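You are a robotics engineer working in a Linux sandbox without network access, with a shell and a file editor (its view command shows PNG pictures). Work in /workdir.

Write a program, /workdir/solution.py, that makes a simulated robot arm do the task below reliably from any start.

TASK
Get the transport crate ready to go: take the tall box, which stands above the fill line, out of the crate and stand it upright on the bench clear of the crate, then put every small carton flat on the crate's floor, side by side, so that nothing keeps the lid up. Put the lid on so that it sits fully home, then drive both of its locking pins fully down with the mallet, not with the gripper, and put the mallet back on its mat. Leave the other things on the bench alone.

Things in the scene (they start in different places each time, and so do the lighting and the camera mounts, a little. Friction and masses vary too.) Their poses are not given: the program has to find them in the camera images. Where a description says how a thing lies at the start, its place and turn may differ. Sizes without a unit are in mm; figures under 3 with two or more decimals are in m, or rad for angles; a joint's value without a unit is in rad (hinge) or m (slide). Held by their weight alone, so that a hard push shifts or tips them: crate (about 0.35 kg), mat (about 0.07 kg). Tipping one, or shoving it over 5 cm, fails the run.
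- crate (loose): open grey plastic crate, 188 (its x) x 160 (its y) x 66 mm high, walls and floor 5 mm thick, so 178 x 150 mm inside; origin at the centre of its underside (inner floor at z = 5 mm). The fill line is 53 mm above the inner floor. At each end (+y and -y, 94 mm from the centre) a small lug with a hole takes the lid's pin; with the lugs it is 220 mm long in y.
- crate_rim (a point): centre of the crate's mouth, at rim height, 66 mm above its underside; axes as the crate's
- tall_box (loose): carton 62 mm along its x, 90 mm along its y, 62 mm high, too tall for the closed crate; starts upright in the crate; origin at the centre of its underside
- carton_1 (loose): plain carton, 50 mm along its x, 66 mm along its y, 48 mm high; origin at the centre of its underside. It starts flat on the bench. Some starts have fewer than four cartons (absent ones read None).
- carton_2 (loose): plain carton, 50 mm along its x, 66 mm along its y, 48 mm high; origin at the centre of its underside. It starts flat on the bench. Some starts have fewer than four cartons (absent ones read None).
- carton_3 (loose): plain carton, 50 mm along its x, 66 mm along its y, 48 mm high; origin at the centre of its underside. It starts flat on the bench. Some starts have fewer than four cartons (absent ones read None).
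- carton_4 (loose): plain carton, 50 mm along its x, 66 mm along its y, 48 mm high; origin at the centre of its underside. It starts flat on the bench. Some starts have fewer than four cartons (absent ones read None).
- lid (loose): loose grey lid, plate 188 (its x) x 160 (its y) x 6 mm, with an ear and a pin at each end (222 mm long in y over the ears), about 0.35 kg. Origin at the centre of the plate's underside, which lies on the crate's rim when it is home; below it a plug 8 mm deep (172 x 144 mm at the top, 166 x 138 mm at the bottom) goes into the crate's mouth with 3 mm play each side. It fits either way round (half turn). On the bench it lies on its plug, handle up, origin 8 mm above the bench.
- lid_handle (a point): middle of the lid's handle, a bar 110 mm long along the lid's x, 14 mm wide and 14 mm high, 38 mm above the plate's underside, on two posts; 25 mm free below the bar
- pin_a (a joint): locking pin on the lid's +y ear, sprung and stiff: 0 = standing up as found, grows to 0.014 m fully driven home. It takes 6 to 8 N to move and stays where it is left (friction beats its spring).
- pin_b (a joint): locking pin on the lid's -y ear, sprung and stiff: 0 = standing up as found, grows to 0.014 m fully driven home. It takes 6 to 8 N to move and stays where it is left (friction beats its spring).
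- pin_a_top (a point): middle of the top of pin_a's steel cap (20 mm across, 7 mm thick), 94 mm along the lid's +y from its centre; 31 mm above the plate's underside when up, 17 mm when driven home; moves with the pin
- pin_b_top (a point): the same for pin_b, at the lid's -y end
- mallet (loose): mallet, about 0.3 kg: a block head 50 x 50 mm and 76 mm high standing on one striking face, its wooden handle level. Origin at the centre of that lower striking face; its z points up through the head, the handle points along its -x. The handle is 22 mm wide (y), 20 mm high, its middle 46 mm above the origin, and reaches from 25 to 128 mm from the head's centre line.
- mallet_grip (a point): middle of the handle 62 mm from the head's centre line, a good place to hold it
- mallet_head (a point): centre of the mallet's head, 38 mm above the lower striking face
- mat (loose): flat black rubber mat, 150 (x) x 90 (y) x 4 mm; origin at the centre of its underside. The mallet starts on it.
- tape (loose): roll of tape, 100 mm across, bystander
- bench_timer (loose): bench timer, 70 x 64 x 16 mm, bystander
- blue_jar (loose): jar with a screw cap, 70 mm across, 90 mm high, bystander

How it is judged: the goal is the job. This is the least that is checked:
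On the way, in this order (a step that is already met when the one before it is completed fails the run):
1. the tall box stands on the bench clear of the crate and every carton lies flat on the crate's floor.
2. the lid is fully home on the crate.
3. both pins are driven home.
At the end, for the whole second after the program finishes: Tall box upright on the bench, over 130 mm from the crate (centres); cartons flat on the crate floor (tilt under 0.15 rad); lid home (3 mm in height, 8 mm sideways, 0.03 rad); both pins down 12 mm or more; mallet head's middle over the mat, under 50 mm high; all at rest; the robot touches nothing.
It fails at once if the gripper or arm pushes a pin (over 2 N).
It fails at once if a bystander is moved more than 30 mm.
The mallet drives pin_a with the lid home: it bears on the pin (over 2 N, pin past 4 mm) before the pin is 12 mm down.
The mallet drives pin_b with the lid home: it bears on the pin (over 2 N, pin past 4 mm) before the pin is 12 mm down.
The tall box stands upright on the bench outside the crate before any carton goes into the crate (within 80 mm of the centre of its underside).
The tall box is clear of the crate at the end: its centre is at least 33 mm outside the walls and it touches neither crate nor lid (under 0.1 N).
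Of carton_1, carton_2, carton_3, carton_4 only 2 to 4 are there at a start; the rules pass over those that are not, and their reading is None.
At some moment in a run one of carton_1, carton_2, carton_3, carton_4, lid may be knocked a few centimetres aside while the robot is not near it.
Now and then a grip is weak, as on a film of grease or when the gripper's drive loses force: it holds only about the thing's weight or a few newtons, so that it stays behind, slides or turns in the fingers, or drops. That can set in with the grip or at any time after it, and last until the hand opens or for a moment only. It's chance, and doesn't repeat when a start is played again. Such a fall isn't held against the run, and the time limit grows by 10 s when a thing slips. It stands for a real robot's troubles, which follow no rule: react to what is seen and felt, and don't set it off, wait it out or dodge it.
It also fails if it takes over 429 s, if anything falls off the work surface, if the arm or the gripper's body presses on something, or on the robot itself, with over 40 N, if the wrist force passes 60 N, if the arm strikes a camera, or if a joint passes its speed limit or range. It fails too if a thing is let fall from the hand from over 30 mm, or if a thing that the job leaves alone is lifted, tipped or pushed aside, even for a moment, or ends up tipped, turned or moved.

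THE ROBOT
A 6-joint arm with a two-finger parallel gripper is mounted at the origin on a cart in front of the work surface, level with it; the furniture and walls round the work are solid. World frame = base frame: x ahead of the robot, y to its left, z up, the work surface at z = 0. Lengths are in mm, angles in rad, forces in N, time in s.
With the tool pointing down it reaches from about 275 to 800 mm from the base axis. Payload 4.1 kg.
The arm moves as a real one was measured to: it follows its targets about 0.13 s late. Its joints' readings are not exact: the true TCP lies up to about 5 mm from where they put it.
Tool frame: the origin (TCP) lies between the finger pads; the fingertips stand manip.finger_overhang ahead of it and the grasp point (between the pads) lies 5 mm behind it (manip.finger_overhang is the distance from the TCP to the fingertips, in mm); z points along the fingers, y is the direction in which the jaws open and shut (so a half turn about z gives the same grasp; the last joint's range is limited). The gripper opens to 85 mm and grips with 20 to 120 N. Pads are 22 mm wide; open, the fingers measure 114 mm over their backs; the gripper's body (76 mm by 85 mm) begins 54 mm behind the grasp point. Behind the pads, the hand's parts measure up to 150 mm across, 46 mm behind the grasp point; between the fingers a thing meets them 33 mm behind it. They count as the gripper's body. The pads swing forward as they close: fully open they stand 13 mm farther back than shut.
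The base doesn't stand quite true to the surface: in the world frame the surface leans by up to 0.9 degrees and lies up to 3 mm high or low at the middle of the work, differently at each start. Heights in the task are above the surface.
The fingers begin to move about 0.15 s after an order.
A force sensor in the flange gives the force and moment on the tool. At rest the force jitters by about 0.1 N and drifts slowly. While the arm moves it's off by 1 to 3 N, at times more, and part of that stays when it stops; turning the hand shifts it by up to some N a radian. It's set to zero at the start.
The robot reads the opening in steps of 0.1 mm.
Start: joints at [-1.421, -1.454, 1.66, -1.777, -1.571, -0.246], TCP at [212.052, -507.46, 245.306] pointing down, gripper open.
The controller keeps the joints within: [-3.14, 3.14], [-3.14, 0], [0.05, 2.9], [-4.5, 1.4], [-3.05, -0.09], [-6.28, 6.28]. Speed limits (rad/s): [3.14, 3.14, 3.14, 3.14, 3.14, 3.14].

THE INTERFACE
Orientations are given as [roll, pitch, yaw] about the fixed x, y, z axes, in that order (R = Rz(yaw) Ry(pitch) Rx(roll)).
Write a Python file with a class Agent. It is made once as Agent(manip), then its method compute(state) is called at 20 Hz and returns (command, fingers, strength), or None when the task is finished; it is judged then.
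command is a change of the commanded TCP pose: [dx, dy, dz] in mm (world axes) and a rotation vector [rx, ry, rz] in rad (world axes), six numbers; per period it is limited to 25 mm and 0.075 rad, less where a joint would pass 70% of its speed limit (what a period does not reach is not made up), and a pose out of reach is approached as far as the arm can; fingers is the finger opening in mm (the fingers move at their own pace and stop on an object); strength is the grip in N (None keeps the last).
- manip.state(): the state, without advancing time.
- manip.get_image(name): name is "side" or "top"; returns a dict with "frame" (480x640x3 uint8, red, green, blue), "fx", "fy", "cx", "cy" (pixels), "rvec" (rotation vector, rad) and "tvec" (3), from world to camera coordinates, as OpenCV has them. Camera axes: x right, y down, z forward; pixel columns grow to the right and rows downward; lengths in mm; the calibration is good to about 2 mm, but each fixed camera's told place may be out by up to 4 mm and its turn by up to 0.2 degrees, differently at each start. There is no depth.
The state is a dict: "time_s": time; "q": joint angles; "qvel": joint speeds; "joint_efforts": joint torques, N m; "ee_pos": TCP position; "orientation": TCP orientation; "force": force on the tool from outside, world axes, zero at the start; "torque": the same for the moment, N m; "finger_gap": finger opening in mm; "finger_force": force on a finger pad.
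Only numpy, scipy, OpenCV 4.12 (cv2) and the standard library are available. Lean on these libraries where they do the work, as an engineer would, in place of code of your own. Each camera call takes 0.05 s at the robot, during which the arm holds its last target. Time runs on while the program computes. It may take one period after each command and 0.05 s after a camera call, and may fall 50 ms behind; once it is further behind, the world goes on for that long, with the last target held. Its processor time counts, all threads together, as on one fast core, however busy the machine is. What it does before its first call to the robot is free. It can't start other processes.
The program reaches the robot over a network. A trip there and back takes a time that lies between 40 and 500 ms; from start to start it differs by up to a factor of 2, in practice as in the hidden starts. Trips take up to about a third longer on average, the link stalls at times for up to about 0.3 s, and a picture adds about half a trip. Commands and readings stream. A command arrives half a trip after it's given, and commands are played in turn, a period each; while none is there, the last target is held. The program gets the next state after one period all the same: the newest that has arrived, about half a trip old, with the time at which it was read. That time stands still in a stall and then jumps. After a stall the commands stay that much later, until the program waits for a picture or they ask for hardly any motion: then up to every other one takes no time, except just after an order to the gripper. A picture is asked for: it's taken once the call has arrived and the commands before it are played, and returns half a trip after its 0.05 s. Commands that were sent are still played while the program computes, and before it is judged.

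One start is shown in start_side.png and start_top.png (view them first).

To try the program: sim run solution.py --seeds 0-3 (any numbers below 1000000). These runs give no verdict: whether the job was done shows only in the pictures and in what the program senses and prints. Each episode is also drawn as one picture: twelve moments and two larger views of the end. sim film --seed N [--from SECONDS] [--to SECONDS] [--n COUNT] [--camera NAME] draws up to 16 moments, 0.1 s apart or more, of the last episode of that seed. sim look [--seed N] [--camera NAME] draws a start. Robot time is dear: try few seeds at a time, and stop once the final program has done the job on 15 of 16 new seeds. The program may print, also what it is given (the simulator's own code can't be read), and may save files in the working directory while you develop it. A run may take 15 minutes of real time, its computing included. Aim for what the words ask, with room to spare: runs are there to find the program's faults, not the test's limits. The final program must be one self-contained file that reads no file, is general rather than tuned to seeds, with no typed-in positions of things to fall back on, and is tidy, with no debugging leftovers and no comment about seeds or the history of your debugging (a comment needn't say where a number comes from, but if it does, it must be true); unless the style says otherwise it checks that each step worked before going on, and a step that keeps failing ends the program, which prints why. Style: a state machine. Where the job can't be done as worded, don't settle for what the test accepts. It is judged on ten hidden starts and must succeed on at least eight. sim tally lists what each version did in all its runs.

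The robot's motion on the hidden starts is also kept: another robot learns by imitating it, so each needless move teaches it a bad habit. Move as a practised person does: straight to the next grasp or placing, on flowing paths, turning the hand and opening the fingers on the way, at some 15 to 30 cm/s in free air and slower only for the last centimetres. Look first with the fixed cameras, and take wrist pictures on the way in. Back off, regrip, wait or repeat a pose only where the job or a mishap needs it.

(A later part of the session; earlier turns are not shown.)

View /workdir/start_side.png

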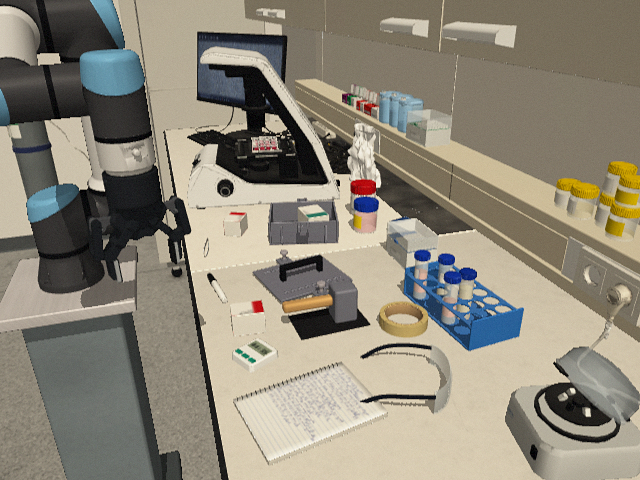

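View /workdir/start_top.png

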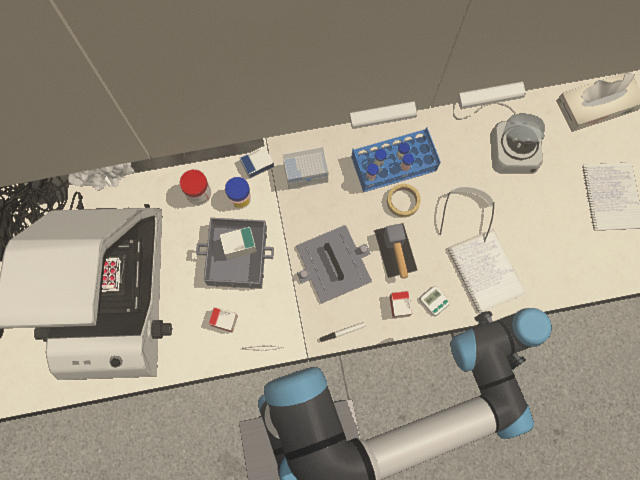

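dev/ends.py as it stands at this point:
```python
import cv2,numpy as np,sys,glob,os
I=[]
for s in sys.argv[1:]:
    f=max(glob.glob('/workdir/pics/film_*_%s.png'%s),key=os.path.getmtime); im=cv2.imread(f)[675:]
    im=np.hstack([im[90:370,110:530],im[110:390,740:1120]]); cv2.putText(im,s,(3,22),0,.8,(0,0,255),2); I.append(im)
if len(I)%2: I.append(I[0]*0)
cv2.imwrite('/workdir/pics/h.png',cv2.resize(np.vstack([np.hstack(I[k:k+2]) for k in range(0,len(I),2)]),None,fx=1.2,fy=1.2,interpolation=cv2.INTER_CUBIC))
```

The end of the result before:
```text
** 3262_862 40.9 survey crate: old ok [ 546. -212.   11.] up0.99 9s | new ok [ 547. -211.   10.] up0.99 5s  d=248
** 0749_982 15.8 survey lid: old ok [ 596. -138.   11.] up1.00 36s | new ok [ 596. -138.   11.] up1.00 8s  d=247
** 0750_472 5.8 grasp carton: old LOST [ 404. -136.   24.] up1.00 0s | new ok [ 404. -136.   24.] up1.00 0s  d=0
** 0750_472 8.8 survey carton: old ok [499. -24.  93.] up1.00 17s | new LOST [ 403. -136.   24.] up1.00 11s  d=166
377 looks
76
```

```bash
cd /workdir && sed -n '/^class Mishap/,/def backdrop_of/p;/    def track(/,/    def follow(/p;/    def find_fallen/,/    def fit_any_attitude/p;/^LET_GO_HEIGHT/,/^@dataclass/p;/^def free_spots/,/^def way_out/p' solution.py; grep -n -i "seed\|debug\|todo\|open(\|pickle" solution.py; wc -l solution.py
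```

```text
class Mishap(Exception):
    """A step did not work; the message says what was noticed."""


def any_way_round(places, height):
    """For each place, guesses at the pose of a thing that looks the same after a half turn."""
    return (turns_of(pose_of(place + height * UP), 6, np.pi) for place in places)


class Scene:
    def __init__(self):
        self.calibration = Calibration()
        self.crate = self.box = self.lid = self.mat = self.mallet = None
        self.cartons = []
        self.mallet_on_mat = None  # the mallet's first pose, in the mat's frame
        self.backdrops = {}
        self.from_clutter = self.from_bulk = self.from_sure_bulk = self.shade = None

    def things(self, without=None):
        everything = [self.crate, self.box, self.lid, self.mat, self.mallet, *self.cartons]
        return [thing for thing in everything if thing not in (None, without)]

    def placed(self, without=None):
        return [thing for thing in self.things(without) if not thing.lost]

    def recalibrate(self, views, update, *measurements):
        """Run a calibration update; the things stay where the top camera saw them."""
        things = self.things()
        pixels = [self.calibration.camera("top").project(thing.middle) for thing in things]
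        update(*measurements)
        for thing, pixel in zip(things, pixels):
            middle = self.calibration.camera("top").point_at(pixel, thing.middle[2])
            thing.pose = nudged(thing.pose, middle - thing.middle)
        for view in views:
            view.camera = self.calibration.camera(view.name)

    # The first look

    def discover(self, top, side):
        """Find everything in a pair of pictures, with no idea yet of where it is."""
        def required(shape, likely, reach, unlikely):
            fit = self.first_good_fit(shape, likely, top, reach)
            if fit.score < SURE_FIT:
                fit = best_fit([fit, self.first_good_fit(shape, unlikely, top, 45)])
            if fit.score < FAIR_FIT:
                raise Mishap(f"the {shape.name} is not in the picture")
            return Thing(shape, fit.pose, fit.evidence)

        self.crate = self.box = self.lid = self.mat = self.mallet = None
        self.cartons = []
        everywhere = area_grid(80)[within_reach(area_grid(80))]
        bands = [band for band, length, width in top.patches(GREEN, 67) if 45 < length < 110 and width > 15]
        under_bands = [turns_of(band, 6, np.pi) for band in bands]
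        self.crate = required(CRATE, under_bands, 70, any_way_round(everywhere, 0))
        behind_bands = [[pose @ pose_of((0, -31, CRATE_FLOOR)) for pose in turns_of(band, 4)]
                        for band in bands if self.is_over_crate(band[:3, 3])]
        self.box = required(TALL_BOX, behind_bands, 25, [turns_of(nudged(self.crate.pose, CRATE_FLOOR * UP), 12)])
        grey = top.grey_areas(170, self.things())[:4]
        self.lid = required(LID, any_way_round(grey, LID_PLUG), 45, any_way_round(everywhere, LID_PLUG))
        self.find_mallet_and_mat(top)
        self.find_cartons(top, side)
        self.find_surface(top, side)
        for thing in self.things():
            self.polish(thing, [top, side])
        self.mallet_on_mat = np.linalg.inv(self.mat.pose) @ self.mallet.pose
        self.map_clutter(top)
        self.backdrops = {view.name: self.backdrop_of(view) for view in (top, side)}

    def first_good_fit(self, shape, groups, top, reach, turn=0.28):
        """The fit from the first group of guesses that leads to a good one, or else the best."""
        best = Fit(None, 0.0, 0.0)
        for guesses in groups:
            best = best_fit([best, search(shape, guesses, [top], self.things(), reach, turn)])
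            if best.score > GOOD_FIT:
                break
        return best

    def find_mallet_and_mat(self, top):
        """A dark patch is taken for the mat only if the mallet lies on it; those near wood are tried first."""
        known = self.things()
        wood = [patch[:3, 3] for patch, length, _ in top.patches(WOOD, 55) if length > 70]
        places = sorted(top.grey_areas(120, known),
                        key=lambda place: min((np.linalg.norm(place - patch) for patch in wood), default=0))
        for guesses in any_way_round(places, 0):
            mat = Thing(MAT, search(MAT, guesses, [top], known, 50, 0.28).pose)
            on_mat = [pose @ pose_of((25, 0, MAT_HEIGHT)) for pose in turns_of(mat.pose, 12)]
            fit = search(MALLET, on_mat, [top], known + [mat], 50, 0.28)
            mallet = Thing(MALLET, fit.pose, fit.evidence)
            under = search(MAT, [mat.pose], [top], known + [mallet], 30, 0.1)
            if under.score > SURE_FIT and fit.score > FAIR_FIT - 0.05 and fit.expected > ENOUGH_EDGE:
                self.mallet, self.mat = mallet, Thing(MAT, under.pose, under.evidence)
                return
        raise Mishap("the mallet on its mat is not in the picture")

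    def find_cartons(self, top, side):
        """Try a carton at each patch of red ink that no carton explains yet."""
        def is_new(point, margin):
            return all(carton.solid.distance(point) > margin for carton in self.cartons)

        for view, offset, turns, reach in ((top, -23, 4, 20), (side, 0, 8, 50)):
            for patch, length, width in view.patches(RED, 48):
                if 35 < length < 130 and width > 10 and is_new(patch[:3, 3] + 40 * UP, reach / 2):
                    guesses = [pose @ pose_of((0, offset, 0)) for pose in turns_of(patch, turns)]
                    fit = self.first_good_fit(CARTON, [guesses], top, reach, 0.4)
                    carton = Thing(CARTON, fit.pose, fit.evidence)
                    band = carton.solid.centre[1]
                    if fit.score > FAIR_FIT and is_new(band, MOVED) and self.overlap(carton, fit.pose) < 2 * MOVED:
                        self.cartons.append(carton)
        if len(self.cartons) < 2:
            raise Mishap("fewer than two cartons are in the picture")

    def find_surface(self, top, side):
        """Calibrate the bench's height and lean on the things that both cameras see well."""
        sharp = (self.crate, self.box, self.lid, *self.cartons)
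        points, pixels = [], []
        for thing in sharp:
            thing.pose = refine(thing.shape, thing.pose, [top], self.things(thing), reaches=((1.5,),)).pose
            for edges in visible_edges(thing.shape, thing.pose, [side], self.things(thing)):
                shift = picture_shift(side, *edges.in_picture(thing.pose), edges.taps, edges.weight, 5)
                if shift is not None:
                    points.append(thing.middle)
                    pixels.append(side.camera.project(thing.middle) + shift)
        if len(points) < 3:
            raise Mishap("too few things show in the side picture to find the bench's height")
        self.recalibrate([top, side], self.calibration.sight_things, np.array(points), pixels)

    def polish(self, thing, views):
        """Settle in both views what one leaves open: which side of its band a box is, where a handle ends."""
        shape, others, guesses = thing.shape, self.things(thing), [thing.pose]
        if shape in BOXES:
            guesses.append(shape.twin(thing.pose))
        elif shape is MALLET:
            lengthwise = steps(24, 1)[:, None] * thing.pose[:3, 0]
            guesses.append(best_nearby(shape, thing.pose, views, others, lengthwise).pose)
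        fits = [refine(shape, pose, views, others, reaches=((2, 1.5, 1.5),)) for pose in guesses]
        thing.pose, _, thing.evidence = max(fits, key=lambda fit: fit.balance)

    def map_clutter(self, top):
        """Map what else is on the bench: all that is dark, coloured or finely marked."""
        tones = sample(top.tones, top.camera.project(area_grid(CELL)))
        brightness = tones[..., 0]
        marks = (cv2.morphologyEx(brightness, cv2.MORPH_BLACKHAT, np.ones((5, 5))) > 0.1).astype(np.uint8)
        lines = cv2.HoughLinesP(marks, 1, np.pi / 360, 70, minLineLength=450 / CELL, maxLineGap=160 / CELL)
        for x0, y0, x1, y1 in () if lines is None else lines[:, 0]:
            if abs(x1 - x0) < 0.05 * abs(y1 - y0) and marks[:, x0 - 1:x0 + 2].any(1).mean() > 0.55:
                cv2.line(marks, (x0, y0), (x1, y1), 0, 3)  # a joint between two bench tops
        unexplained = ~top.covered_by(self.things())
        coloured = np.linalg.norm(tones[..., 1:], axis=2) > 0.2
        clutter = unexplained & ((marks > 0) | (brightness < 0.42) | coloured)
        self.shade = unexplained & (brightness < 0.8)
        beyond_edge = (clutter | self.shade).mean(1) > 0.8
        clutter[beyond_edge] = False

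        def from_large_areas(covered):
            dense = cv2.blur((covered & ~beyond_edge[:, None]).astype(np.float32), (15, 15)) > 0.78
            return distance_from(cv2.dilate(dense.astype(np.uint8), np.ones((13, 13))) > 0)

        # Shade may be a grey thing or only a shadow; it is the more surely a thing the nearer it is to one.
        _, labels, stats, _ = cv2.connectedComponentsWithStats(clutter.astype(np.uint8))
        near_solid = distance_from(clutter & (stats[labels, cv2.CC_STAT_AREA] > 12)) < 36
        self.from_bulk = from_large_areas(clutter | self.shade)
        self.from_sure_bulk = from_large_areas(clutter | (self.shade & near_solid))
        clutter[beyond_edge] = clutter[[0, -1]] = clutter[:, [0, -1]] = True
        self.from_clutter = distance_from(clutter)

    def backdrop_of(self, view):
    def track(self, thing, top, side=None):
        """Measure a thing's pose at and round its place; it is marked as lost if it is plainly not there."""
        shape, others = thing.shape, self.placed(thing)
        if Edges(top, shape, thing.pose, others).weight.sum() < ENOUGH_EDGE:
            if side and not thing.lost:
                self.confirm(thing, side)
            return
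        views = [top, side] if side else [top]
        fit = refine(shape, thing.pose, views, others, reaches=((2, 1.5),))
        rivalled = False
        if fit.score < GOOD_FIT:
            nearby = self.best_round(thing, views)
            rivalled = nearby.score > fit.score + 0.1 and nearby.evidence > fit.evidence
            if rivalled and self.overlap(thing, nearby.pose) < MOVED:
                fit = nearby
        if shape.displacement(fit.pose, thing.pose) > MOVED / 2:
            fit = refine(shape, fit.pose, views, others)
        if side:
            askew = refine(shape, fit.pose, views, others, FREE)
            if askew.score > fit.score + 0.1 and shape.displacement(askew.pose, fit.pose) > MOVED:
                fit = askew
        moved = shape.displacement(fit.pose, thing.pose)
        if thing.lost:
            needed = GOOD_FIT
        elif moved > 2 * MOVED or not thing.evidence:
            needed = SURE_FIT
        else:
            needed = FAIR_FIT if rivalled else FAINT_FIT + 0.05
        thing.lost = fit.score < needed
        if not thing.lost and fit.score > SURE_FIT and (fit.evidence > thing.evidence or moved > MOVED / 2):
            thing.pose, thing.evidence = fit.pose, fit.evidence

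    def follow(self, top, side, held=None, always_both=False):
    def find_fallen(self, thing, top, side):
        """Search for a lost thing in any attitude, first where its colour shows, then all round."""
        shape, others = thing.shape, self.placed(thing)
        if shape.cue is None:
            spotted = top.grey_areas(shape.size[:2].mean(), others)
        else:
            spotted = [patch[:3, 3] for view in (top, side) for patch, length, _ in view.patches(shape.cue, 35)
                       if 12 < length < 200]
        places = [place for place in sorted(spotted, key=lambda place: np.linalg.norm(place - thing.middle))
                  if all(other.solid.distance(place + 35 * UP) > 12 for other in others if other.shape is shape)]
        around = sorted(level_shifts(70, 70), key=np.linalg.norm)
        best = self.fit_freely(thing, self.best_round(thing, [top, side]).pose, [top, side])
        for place in places[:5] + [thing.middle * (1, 1, 0) + shift for shift in around]:
            fit = self.fit_any_attitude(thing, place, top, side, others)
            if shape in BOXES and fit.score > FAINT_FIT:
                guesses = shape.look_alikes(fit.pose) + [shape.twin(fit.pose)]
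                fit = max((self.fit_freely(thing, pose, [top, side]) for pose in guesses), key=lambda f: f.balance)
            agreed = shape.displacement(fit.pose, best.pose) < MOVED
            best = best_fit([best, fit])
            if best.score > (FAIR_FIT if agreed else GOOD_FIT - 0.05) and fit.score > FAIR_FIT:
                break
        if best.score < FAIR_FIT:
            raise Mishap(f"the {shape.name} cannot be found")
        thing.pose, thing.evidence, thing.lost = best.pose, best.evidence, False
        if not self.is_perched(thing):
            thing.pose = self.lying_flush(thing)

    def fit_freely(self, thing, guess, views):
        """A fit in all six freedoms, marked down for showing little, reaching into something, or floating."""
        fit = refine(thing.shape, guess, views, self.placed(thing), FREE, ((4, 3), (3, 2), (1.5, 1.5)))
        depth = self.overlap(thing, fit.pose)
        cells = cells_of(apply(fit.pose, thing.shape.outline))
        on_low_clutter = np.median(self.from_clutter[cells]) < 2 * CELL < np.median(self.from_sure_bulk[cells])
        misfit = depth if on_low_clutter and depth > -30 else abs(depth)
        return fit._replace(expected=fit.expected + 10 + 8 * max(0, misfit - 3))

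    def fit_any_attitude(self, thing, place, top, side, others):
LET_GO_HEIGHT = 3.5  # the arm is too stiff to feel its way down, so things are let go just above their place
WRIST_ROOM = 110     # kept between the wrist's axis and large bystanders
HAND_ROOM = 85       # the least between them and a place on the bench
BEVEL = 1.5          # the fingers' backs are bevelled at the tip, and need less room than the pads
MOST_LEAN = 0.9      # of the hand, when a toppled thing is stood up
SLIGHT_LEAN = 0.3    # of the hand, at a thing's final place


@dataclass
def free_spots(scene, job, attitude):
    """Poses on the open bench, the best first: clear of all else and not far to carry."""
    thing, shape = job.thing, job.thing.shape
    taken = np.zeros(scene.shade.shape, np.uint8)
    for other in scene.things(thing):
        finger_room = (16, 0, 0) if other.shape is CARTON else 0
        for box in other.solid._replace(half=other.solid.half + finger_room).corners():
            paint(taken, box, 1)
    from_things = np.minimum(distance_from(taken > 0), scene.from_bulk - 10)
    places = area_grid(8).reshape(-1, 3)
    cells = cells_of(places)
    places = places[within_reach(places, 30) & (scene.from_sure_bulk[cells] > HAND_ROOM)
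                    & (np.minimum(from_things, scene.from_clutter)[cells] > 28)
                    & (np.linalg.norm(places - scene.crate.pose[:3, 3], axis=1) > 165)]
    fingers = apply(job.grasp, hand_solid(job.width + 16).only(slice(2)).corners().reshape(-1, 3))
    widest = np.pi / 2 if job.lean(UP) < SLIGHT_LEAN else np.pi
    near_edge = np.maximum(0, AREA_X[0] + 160 - places[:, 0])
    cramped = np.maximum(0, HAND_ROOM - scene.from_bulk[cells_of(places)])
    last_resort = np.where(cramped > 0, 100 + cramped, 0)  # beside what is probably just a shadow
    ranked = []
    for turn in steps(widest, widest / 4) if len(places) else ():
        pose = shape.resting(nudged(attitude, 0, UP * turn), np.zeros(3))
        footprint = np.unique(apply(pose, shape.outline)[:, :2].round(), axis=0)
        footprint = np.concatenate([footprint, footprint / 2])
        under, beside = (cells_of(places[:, None, :2] + xy) for xy in (footprint, apply(pose, fingers)[:, :2]))
        to_clutter = scene.from_clutter[under].min(1)
        to_things = np.minimum(from_things[under].min(1), from_things[beside].min(1) + 8)
        merit = (np.minimum(to_clutter, 20) + np.minimum(to_things, 40) - 20 * scene.shade[under].mean(1)
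                 - 0.04 * np.linalg.norm(places - thing.middle, axis=1) - 3 * abs(turn)
                 - 0.2 * near_edge - last_resort)
        merit[(to_clutter < 8) | (to_things < 16)] = -np.inf
        for _ in range(4):
            k = merit.argmax()
            if np.isfinite(merit[k]):
                ranked.append((merit[k], nudged(pose, places[k])))
                merit[np.linalg.norm(places - places[k], axis=1) < 60] = -np.inf
    return (pose for _, pose in sorted(ranked, key=lambda entry: -entry[0]))


def way_out(scene, thing):
1951 solution.py
```

```bash
cd /workdir && md5sum solution.py; sim run solution.py --seeds 700-703 2>&1 | grep -v drawn; sim tally | tail -1; python3 dev/ends.py 700 701 702 703
```

View /workdir/pics/h.png

```text
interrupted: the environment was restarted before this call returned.
```

```text
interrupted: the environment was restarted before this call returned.
```

Call bash:
```json
{"restart": true}
```

```bash
cd /workdir; md5sum solution.py /tmp/before_shadow.py; cat parts/[0a-e]_*.py | md5sum; python3 -m pyflakes solution.py; timeout 30 sim tally | tail -8; ls -lt pics | head -6; pgrep -af "sim run" | head
```

```text
fd7871a28cb1016f5beb2fdcfc072093  solution.py
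c6d77219fca05fb363c93d0edd9bf8f2  /tmp/before_shadow.py
fd7871a28cb1016f5beb2fdcfc072093  -
version 17, dev/logged.py: 2 runs, on seeds 123,129; peak wrist force 14 N, highest fall 1 mm, largest shift of a thing to be left alone 0 mm
version 18, solution.py: 8 runs, on seeds 200-207; peak wrist force 14 N, highest fall 1 mm, largest shift of a thing to be left alone 0 mm
version 19, solution.py: 12 runs, on seeds 400-411; peak wrist force 57 N, highest fall 4 mm, largest shift of a thing to be left alone 0 mm
version 20, dev/logged.py: 1 runs, on seeds 408; peak wrist force 19 N, highest fall 6 mm, largest shift of a thing to be left alone 0 mm
version 21, solution.py: 4 runs, on seeds 205,408,500-501; peak wrist force 14 N, highest fall 1 mm, largest shift of a thing to be left alone 0 mm
version 22, solution.py: 8 runs, on seeds 501,600-606; peak wrist force 13 N, highest fall 1 mm, largest shift of a thing to be left alone 0 mm
version 23, dev/logged.py: 2 runs, on seeds 501,605; peak wrist force 12 N, highest fall 1 mm, largest shift of a thing to be left alone 0 mm
version 24, solution.py as it stands: 4 runs, on seeds 700-703; peak wrist force 14 N, highest fall 1 mm, largest shift of a thing to be left alone 0 mm
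total 128728
-rw-r--r-- 1 agent agent 3165736 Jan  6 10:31 d3.png
-rw-r--r-- 1 agent agent 3947302 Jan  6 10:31 d2.png
-rw-r--r-- 1 agent agent 3906178 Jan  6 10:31 d1.png
-rw-r--r-- 1 agent agent 3940617 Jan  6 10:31 d0.png
-rw-r--r-- 1 agent agent  927287 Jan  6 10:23 film_160_605.png
```

```bash
cd /workdir; grep -l "seed 70[0-3]" /tmp/bash_jobs.*/*/stdout 2>/dev/null | while read f; do echo "== $f"; cat $f; done; ls pics | grep "_70[0-9]"; for s in 700 701 702 703; do timeout 20 sim film --seed $s --from 400 --n 1 --camera top 2>&1 | tail -1; done; (timeout 400 sim run solution.py --seeds 704-707 > /tmp/run704.txt 2>&1 &)
```

```text
picture: /workdir/pics/part_10_700.png
picture: /workdir/pics/part_11_701.png
picture: /workdir/pics/part_12_702.png
picture: /workdir/pics/part_13_703.png
```

```bash
cd /workdir && for s in 700 701 702 703; do timeout 20 sim film --seed $s --from 400 --n 1 --camera side 2>&1 | tail -1; done; python3 -c "
import cv2,numpy as np,glob,os
R=[]
for s in (700,701,702,703):
    F=[cv2.imread(f) for f in sorted(glob.glob('pics/part_*_%d.png'%s),key=os.path.getmtime)]
    print([f.shape for f in F])
    R.append(np.vstack([cv2.resize(f[:, :f.shape[0]*4//3],(500,375),interpolation=cv2.INTER_AREA) for f in F[:2]]))
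cv2.imwrite('pics/h.png',np.hstack(R))"
```

View /workdir/pics/h.png

```text
picture: /workdir/pics/part_14_700.png
picture: /workdir/pics/part_15_701.png
picture: /workdir/pics/part_16_702.png
picture: /workdir/pics/part_17_703.png
[(450, 1200, 3), (450, 1200, 3)]
[(450, 1200, 3), (450, 1200, 3)]
[(450, 1200, 3), (450, 1200, 3)]
[(450, 1200, 3), (450, 1200, 3)]
```

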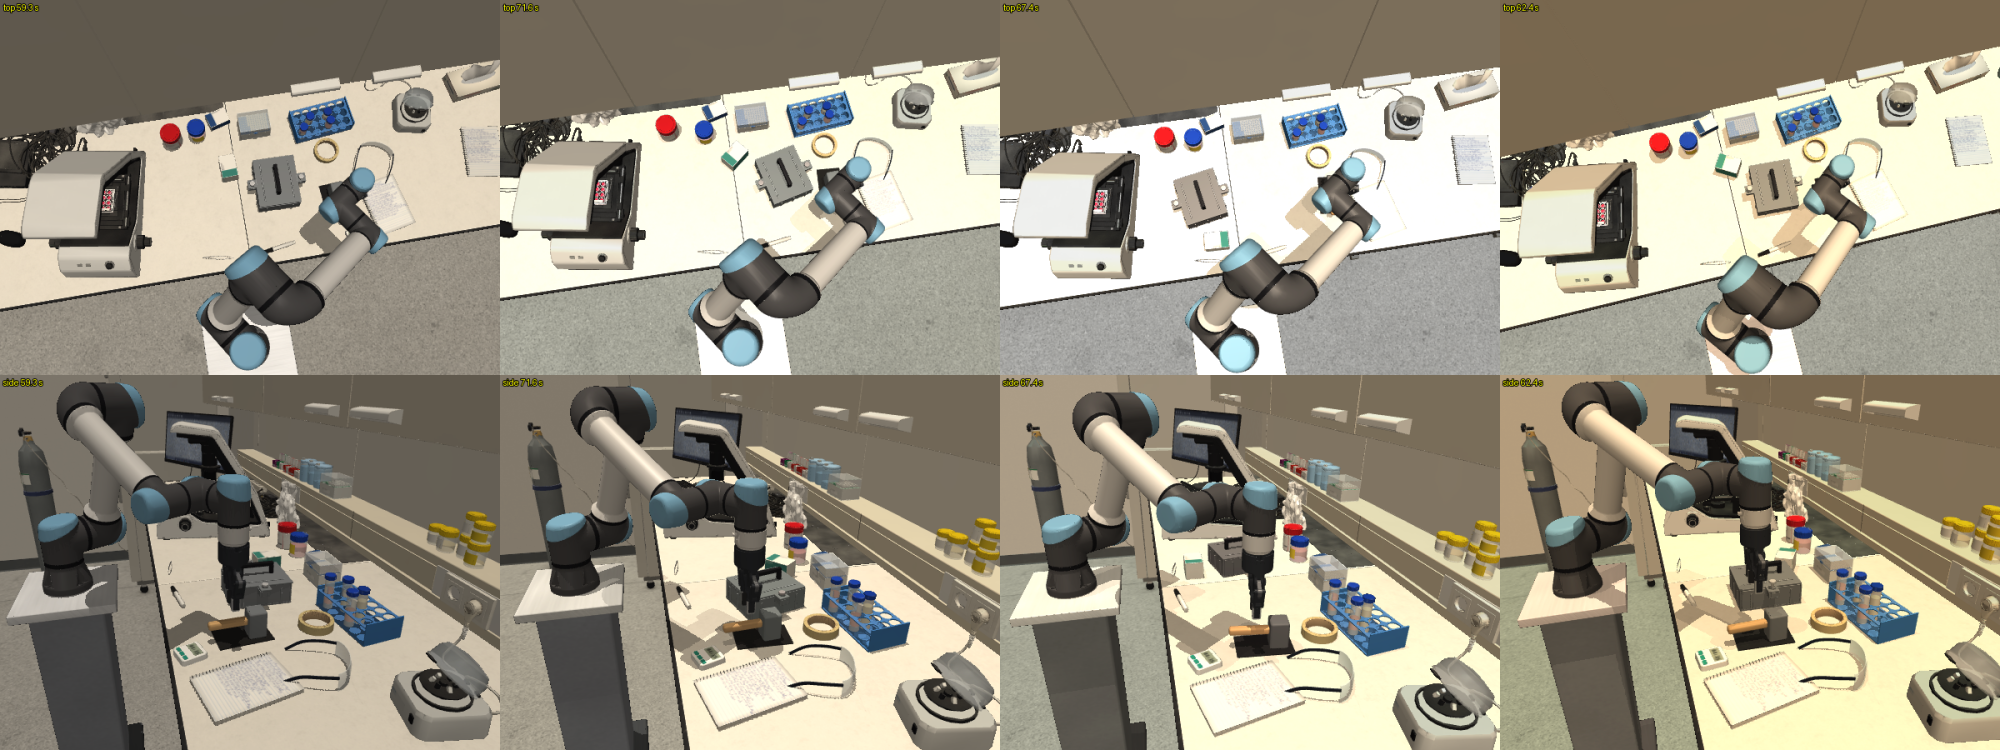

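```bash
cd /workdir && for i in $(seq 130); do grep -q "^4 run" /tmp/run704.txt && break; sleep 2; done; grep -v drawn /tmp/run704.txt; pgrep -af "sim run" | head -3; grep -q "^4 run" /tmp/run704.txt && python3 dev/ends.py 704 705 706 707
```

```text
seed 704: ran (69.69 s, 1.38 s of it while the program computed)
  peaks (forces smoothed over 0.04 s; joint_speed as a share of its limit): {'wrist_N': 11.49, 'joint_speed': 0.4}
  printed:
    15.9 s, the carton has shifted in the fingers
    68.2 s, the crate is packed, closed and locked, and the mallet is on its mat
seed 705: ran (79.43 s, 1.57 s of it while the program computed)
  peaks (forces smoothed over 0.04 s; joint_speed as a share of its limit): {'wrist_N': 11.53, 'joint_speed': 0.42}
  printed:
    44.8 s, the carton has shifted in the fingers
    77.9 s, the crate is packed, closed and locked, and the mallet is on its mat
seed 706: ran (76.36 s, 2.12 s of it while the program computed)
  peaks (forces smoothed over 0.04 s; joint_speed as a share of its limit): {'wrist_N': 12.95, 'joint_speed': 0.41}
  printed:
    74.8 s, the crate is packed, closed and locked, and the mallet is on its mat
seed 707: ran (62.83 s, 0.97 s of it while the program computed)
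  peaks (forces smoothed over 0.04 s; joint_speed as a share of its limit): {'wrist_N': 12.26, 'joint_speed': 0.43}
  printed:
    61.4 s, the crate is packed, closed and locked, and the mallet is on its mat
4 run
```

View /workdir/pics/h.png

```bash
cd /workdir && timeout 270 sim run solution.py --seeds 708-711 > /tmp/run708.txt 2>&1; grep -v drawn /tmp/run708.txt; (timeout 280 sim run solution.py --seeds 712-715 > /tmp/run712.txt 2>&1 &)
```

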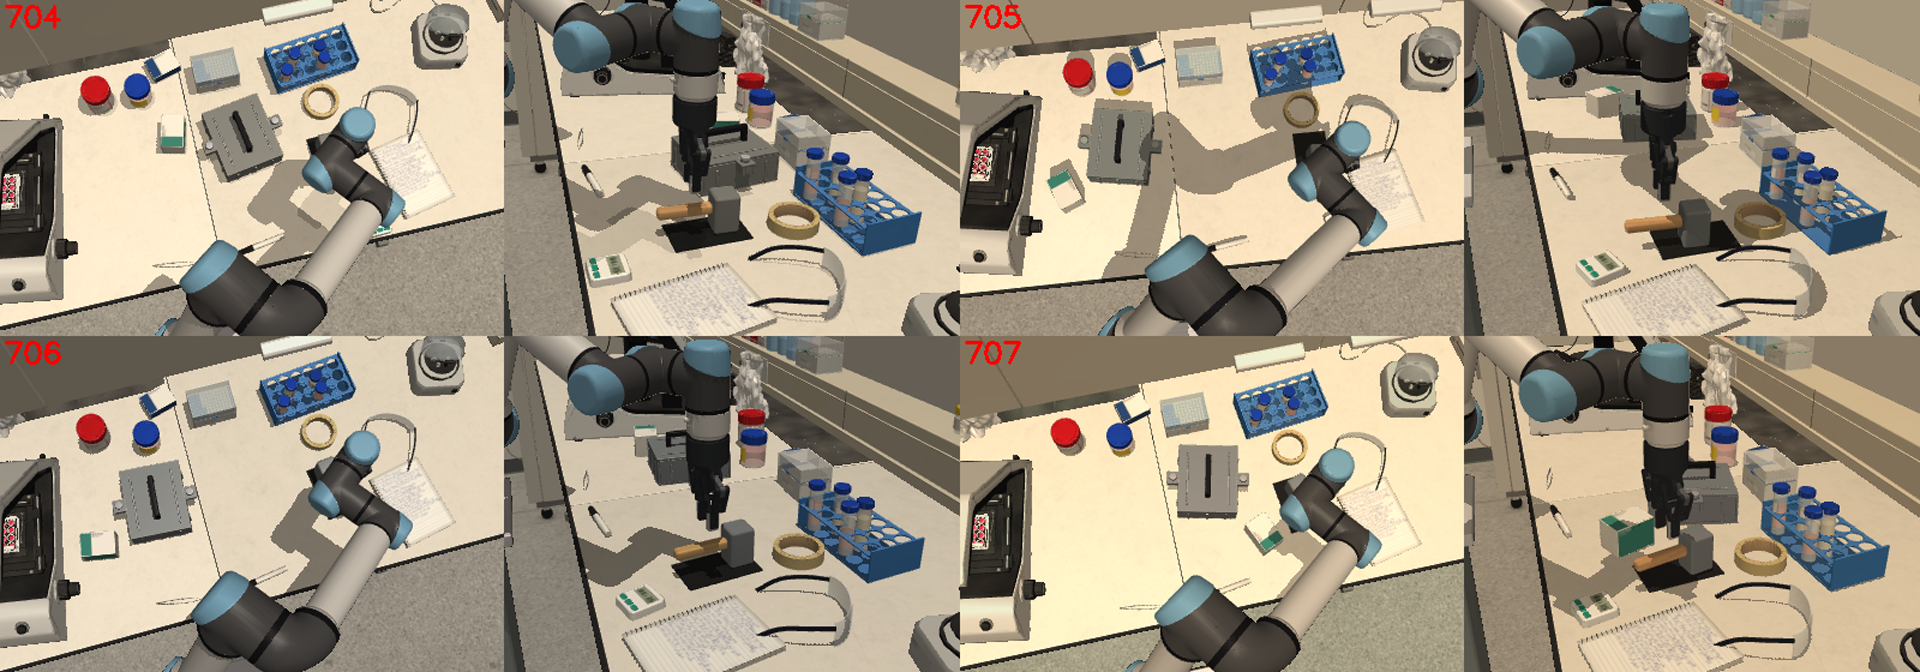

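```text
seed 708: ran (75.11 s, 1.46 s of it while the program computed)
  peaks (forces smoothed over 0.04 s; joint_speed as a share of its limit): {'wrist_N': 20.54, 'joint_speed': 0.48}
  printed:
    40.7 s, CARRY: the carton is not where it was
    73.6 s, the crate is packed, closed and locked, and the mallet is on its mat
seed 709: ran (61.1 s, 1.08 s of it while the program computed)
  peaks (forces smoothed over 0.04 s; joint_speed as a share of its limit): {'wrist_N': 11.32, 'joint_speed': 0.34}
  printed:
    59.7 s, the crate is packed, closed and locked, and the mallet is on its mat
seed 710: ran (59.59 s, 1.38 s of it while the program computed)
  peaks (forces smoothed over 0.04 s; joint_speed as a share of its limit): {'wrist_N': 12.15, 'joint_speed': 0.4}
  printed:
    58.1 s, the crate is packed, closed and locked, and the mallet is on its mat
seed 711: ran (58.07 s, 1.34 s of it while the program computed)
  peaks (forces smoothed over 0.04 s; joint_speed as a share of its limit): {'wrist_N': 11.89, 'joint_speed': 0.41}
  printed:
    56.6 s, the crate is packed, closed and locked, and the mallet is on its mat
4 run
```

```bash
cd /workdir && for i in $(seq 115); do grep -q "^4 run" /tmp/run712.txt && break; sleep 2; done; grep -v drawn /tmp/run712.txt; python3 dev/ends.py 708 709 710 711 $(for s in 712 713 714 715; do ls pics/film_*_$s.png >/dev/null 2>&1 && echo $s; done); timeout 10 sim tally | tail -1; md5sum solution.py
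```

View /workdir/pics/h.png

```text
seed 712: ran (50.81 s, 0.87 s of it while the program computed)
  peaks (forces smoothed over 0.04 s; joint_speed as a share of its limit): {'wrist_N': 12.6, 'joint_speed': 0.3}
  printed:
    49.4 s, the crate is packed, closed and locked, and the mallet is on its mat
seed 713: ran (68.53 s, 1.07 s of it while the program computed)
  peaks (forces smoothed over 0.04 s; joint_speed as a share of its limit): {'wrist_N': 12.1, 'joint_speed': 0.51}
  printed:
    23.4 s, CARRY: the carton slipped out of the fingers
    67.1 s, the crate is packed, closed and locked, and the mallet is on its mat
seed 714: ran (56.79 s, 1.96 s of it while the program computed)
  peaks (forces smoothed over 0.04 s; joint_speed as a share of its limit): {'wrist_N': 11.42, 'joint_speed': 0.49}
  printed:
    35.7 s, DRIVE_PIN: the mallet slipped out of the fingers
    55.2 s, the crate is packed, closed and locked, and the mallet is on its mat
seed 715: ran (52.19 s, 1.27 s of it while the program computed)
  peaks (forces smoothed over 0.04 s; joint_speed as a share of its limit): {'wrist_N': 12.64, 'joint_speed': 0.5}
  printed:
    50.7 s, the crate is packed, closed and locked, and the mallet is on its mat
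4 run
version 24, solution.py as it stands: 16 runs, on seeds 700-715; peak wrist force 20 N, highest fall 1 mm, largest shift of a thing to be left alone 0 mm
fd7871a28cb1016f5beb2fdcfc072093  solution.py
```

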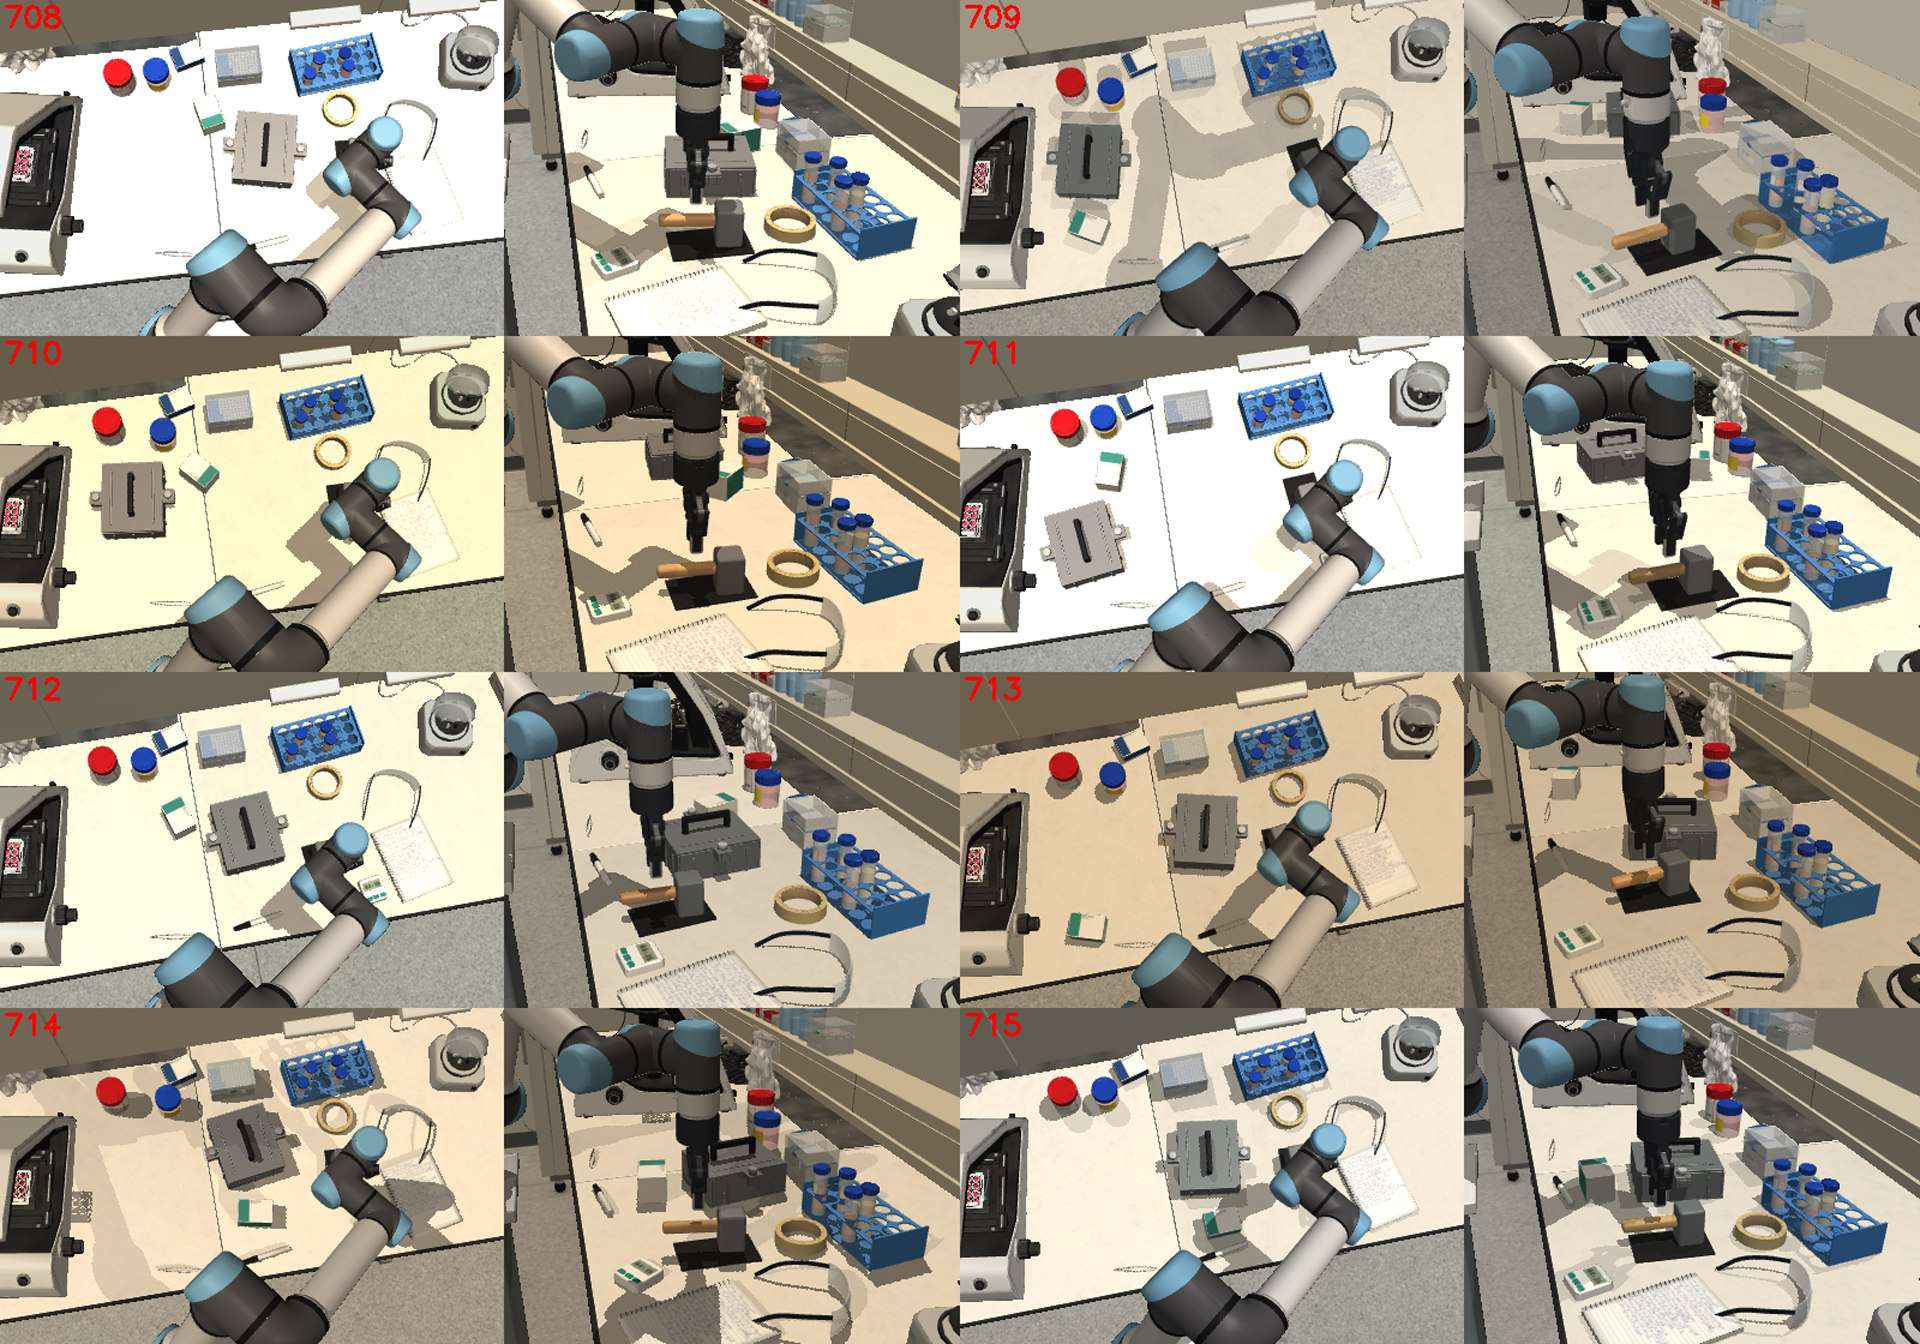

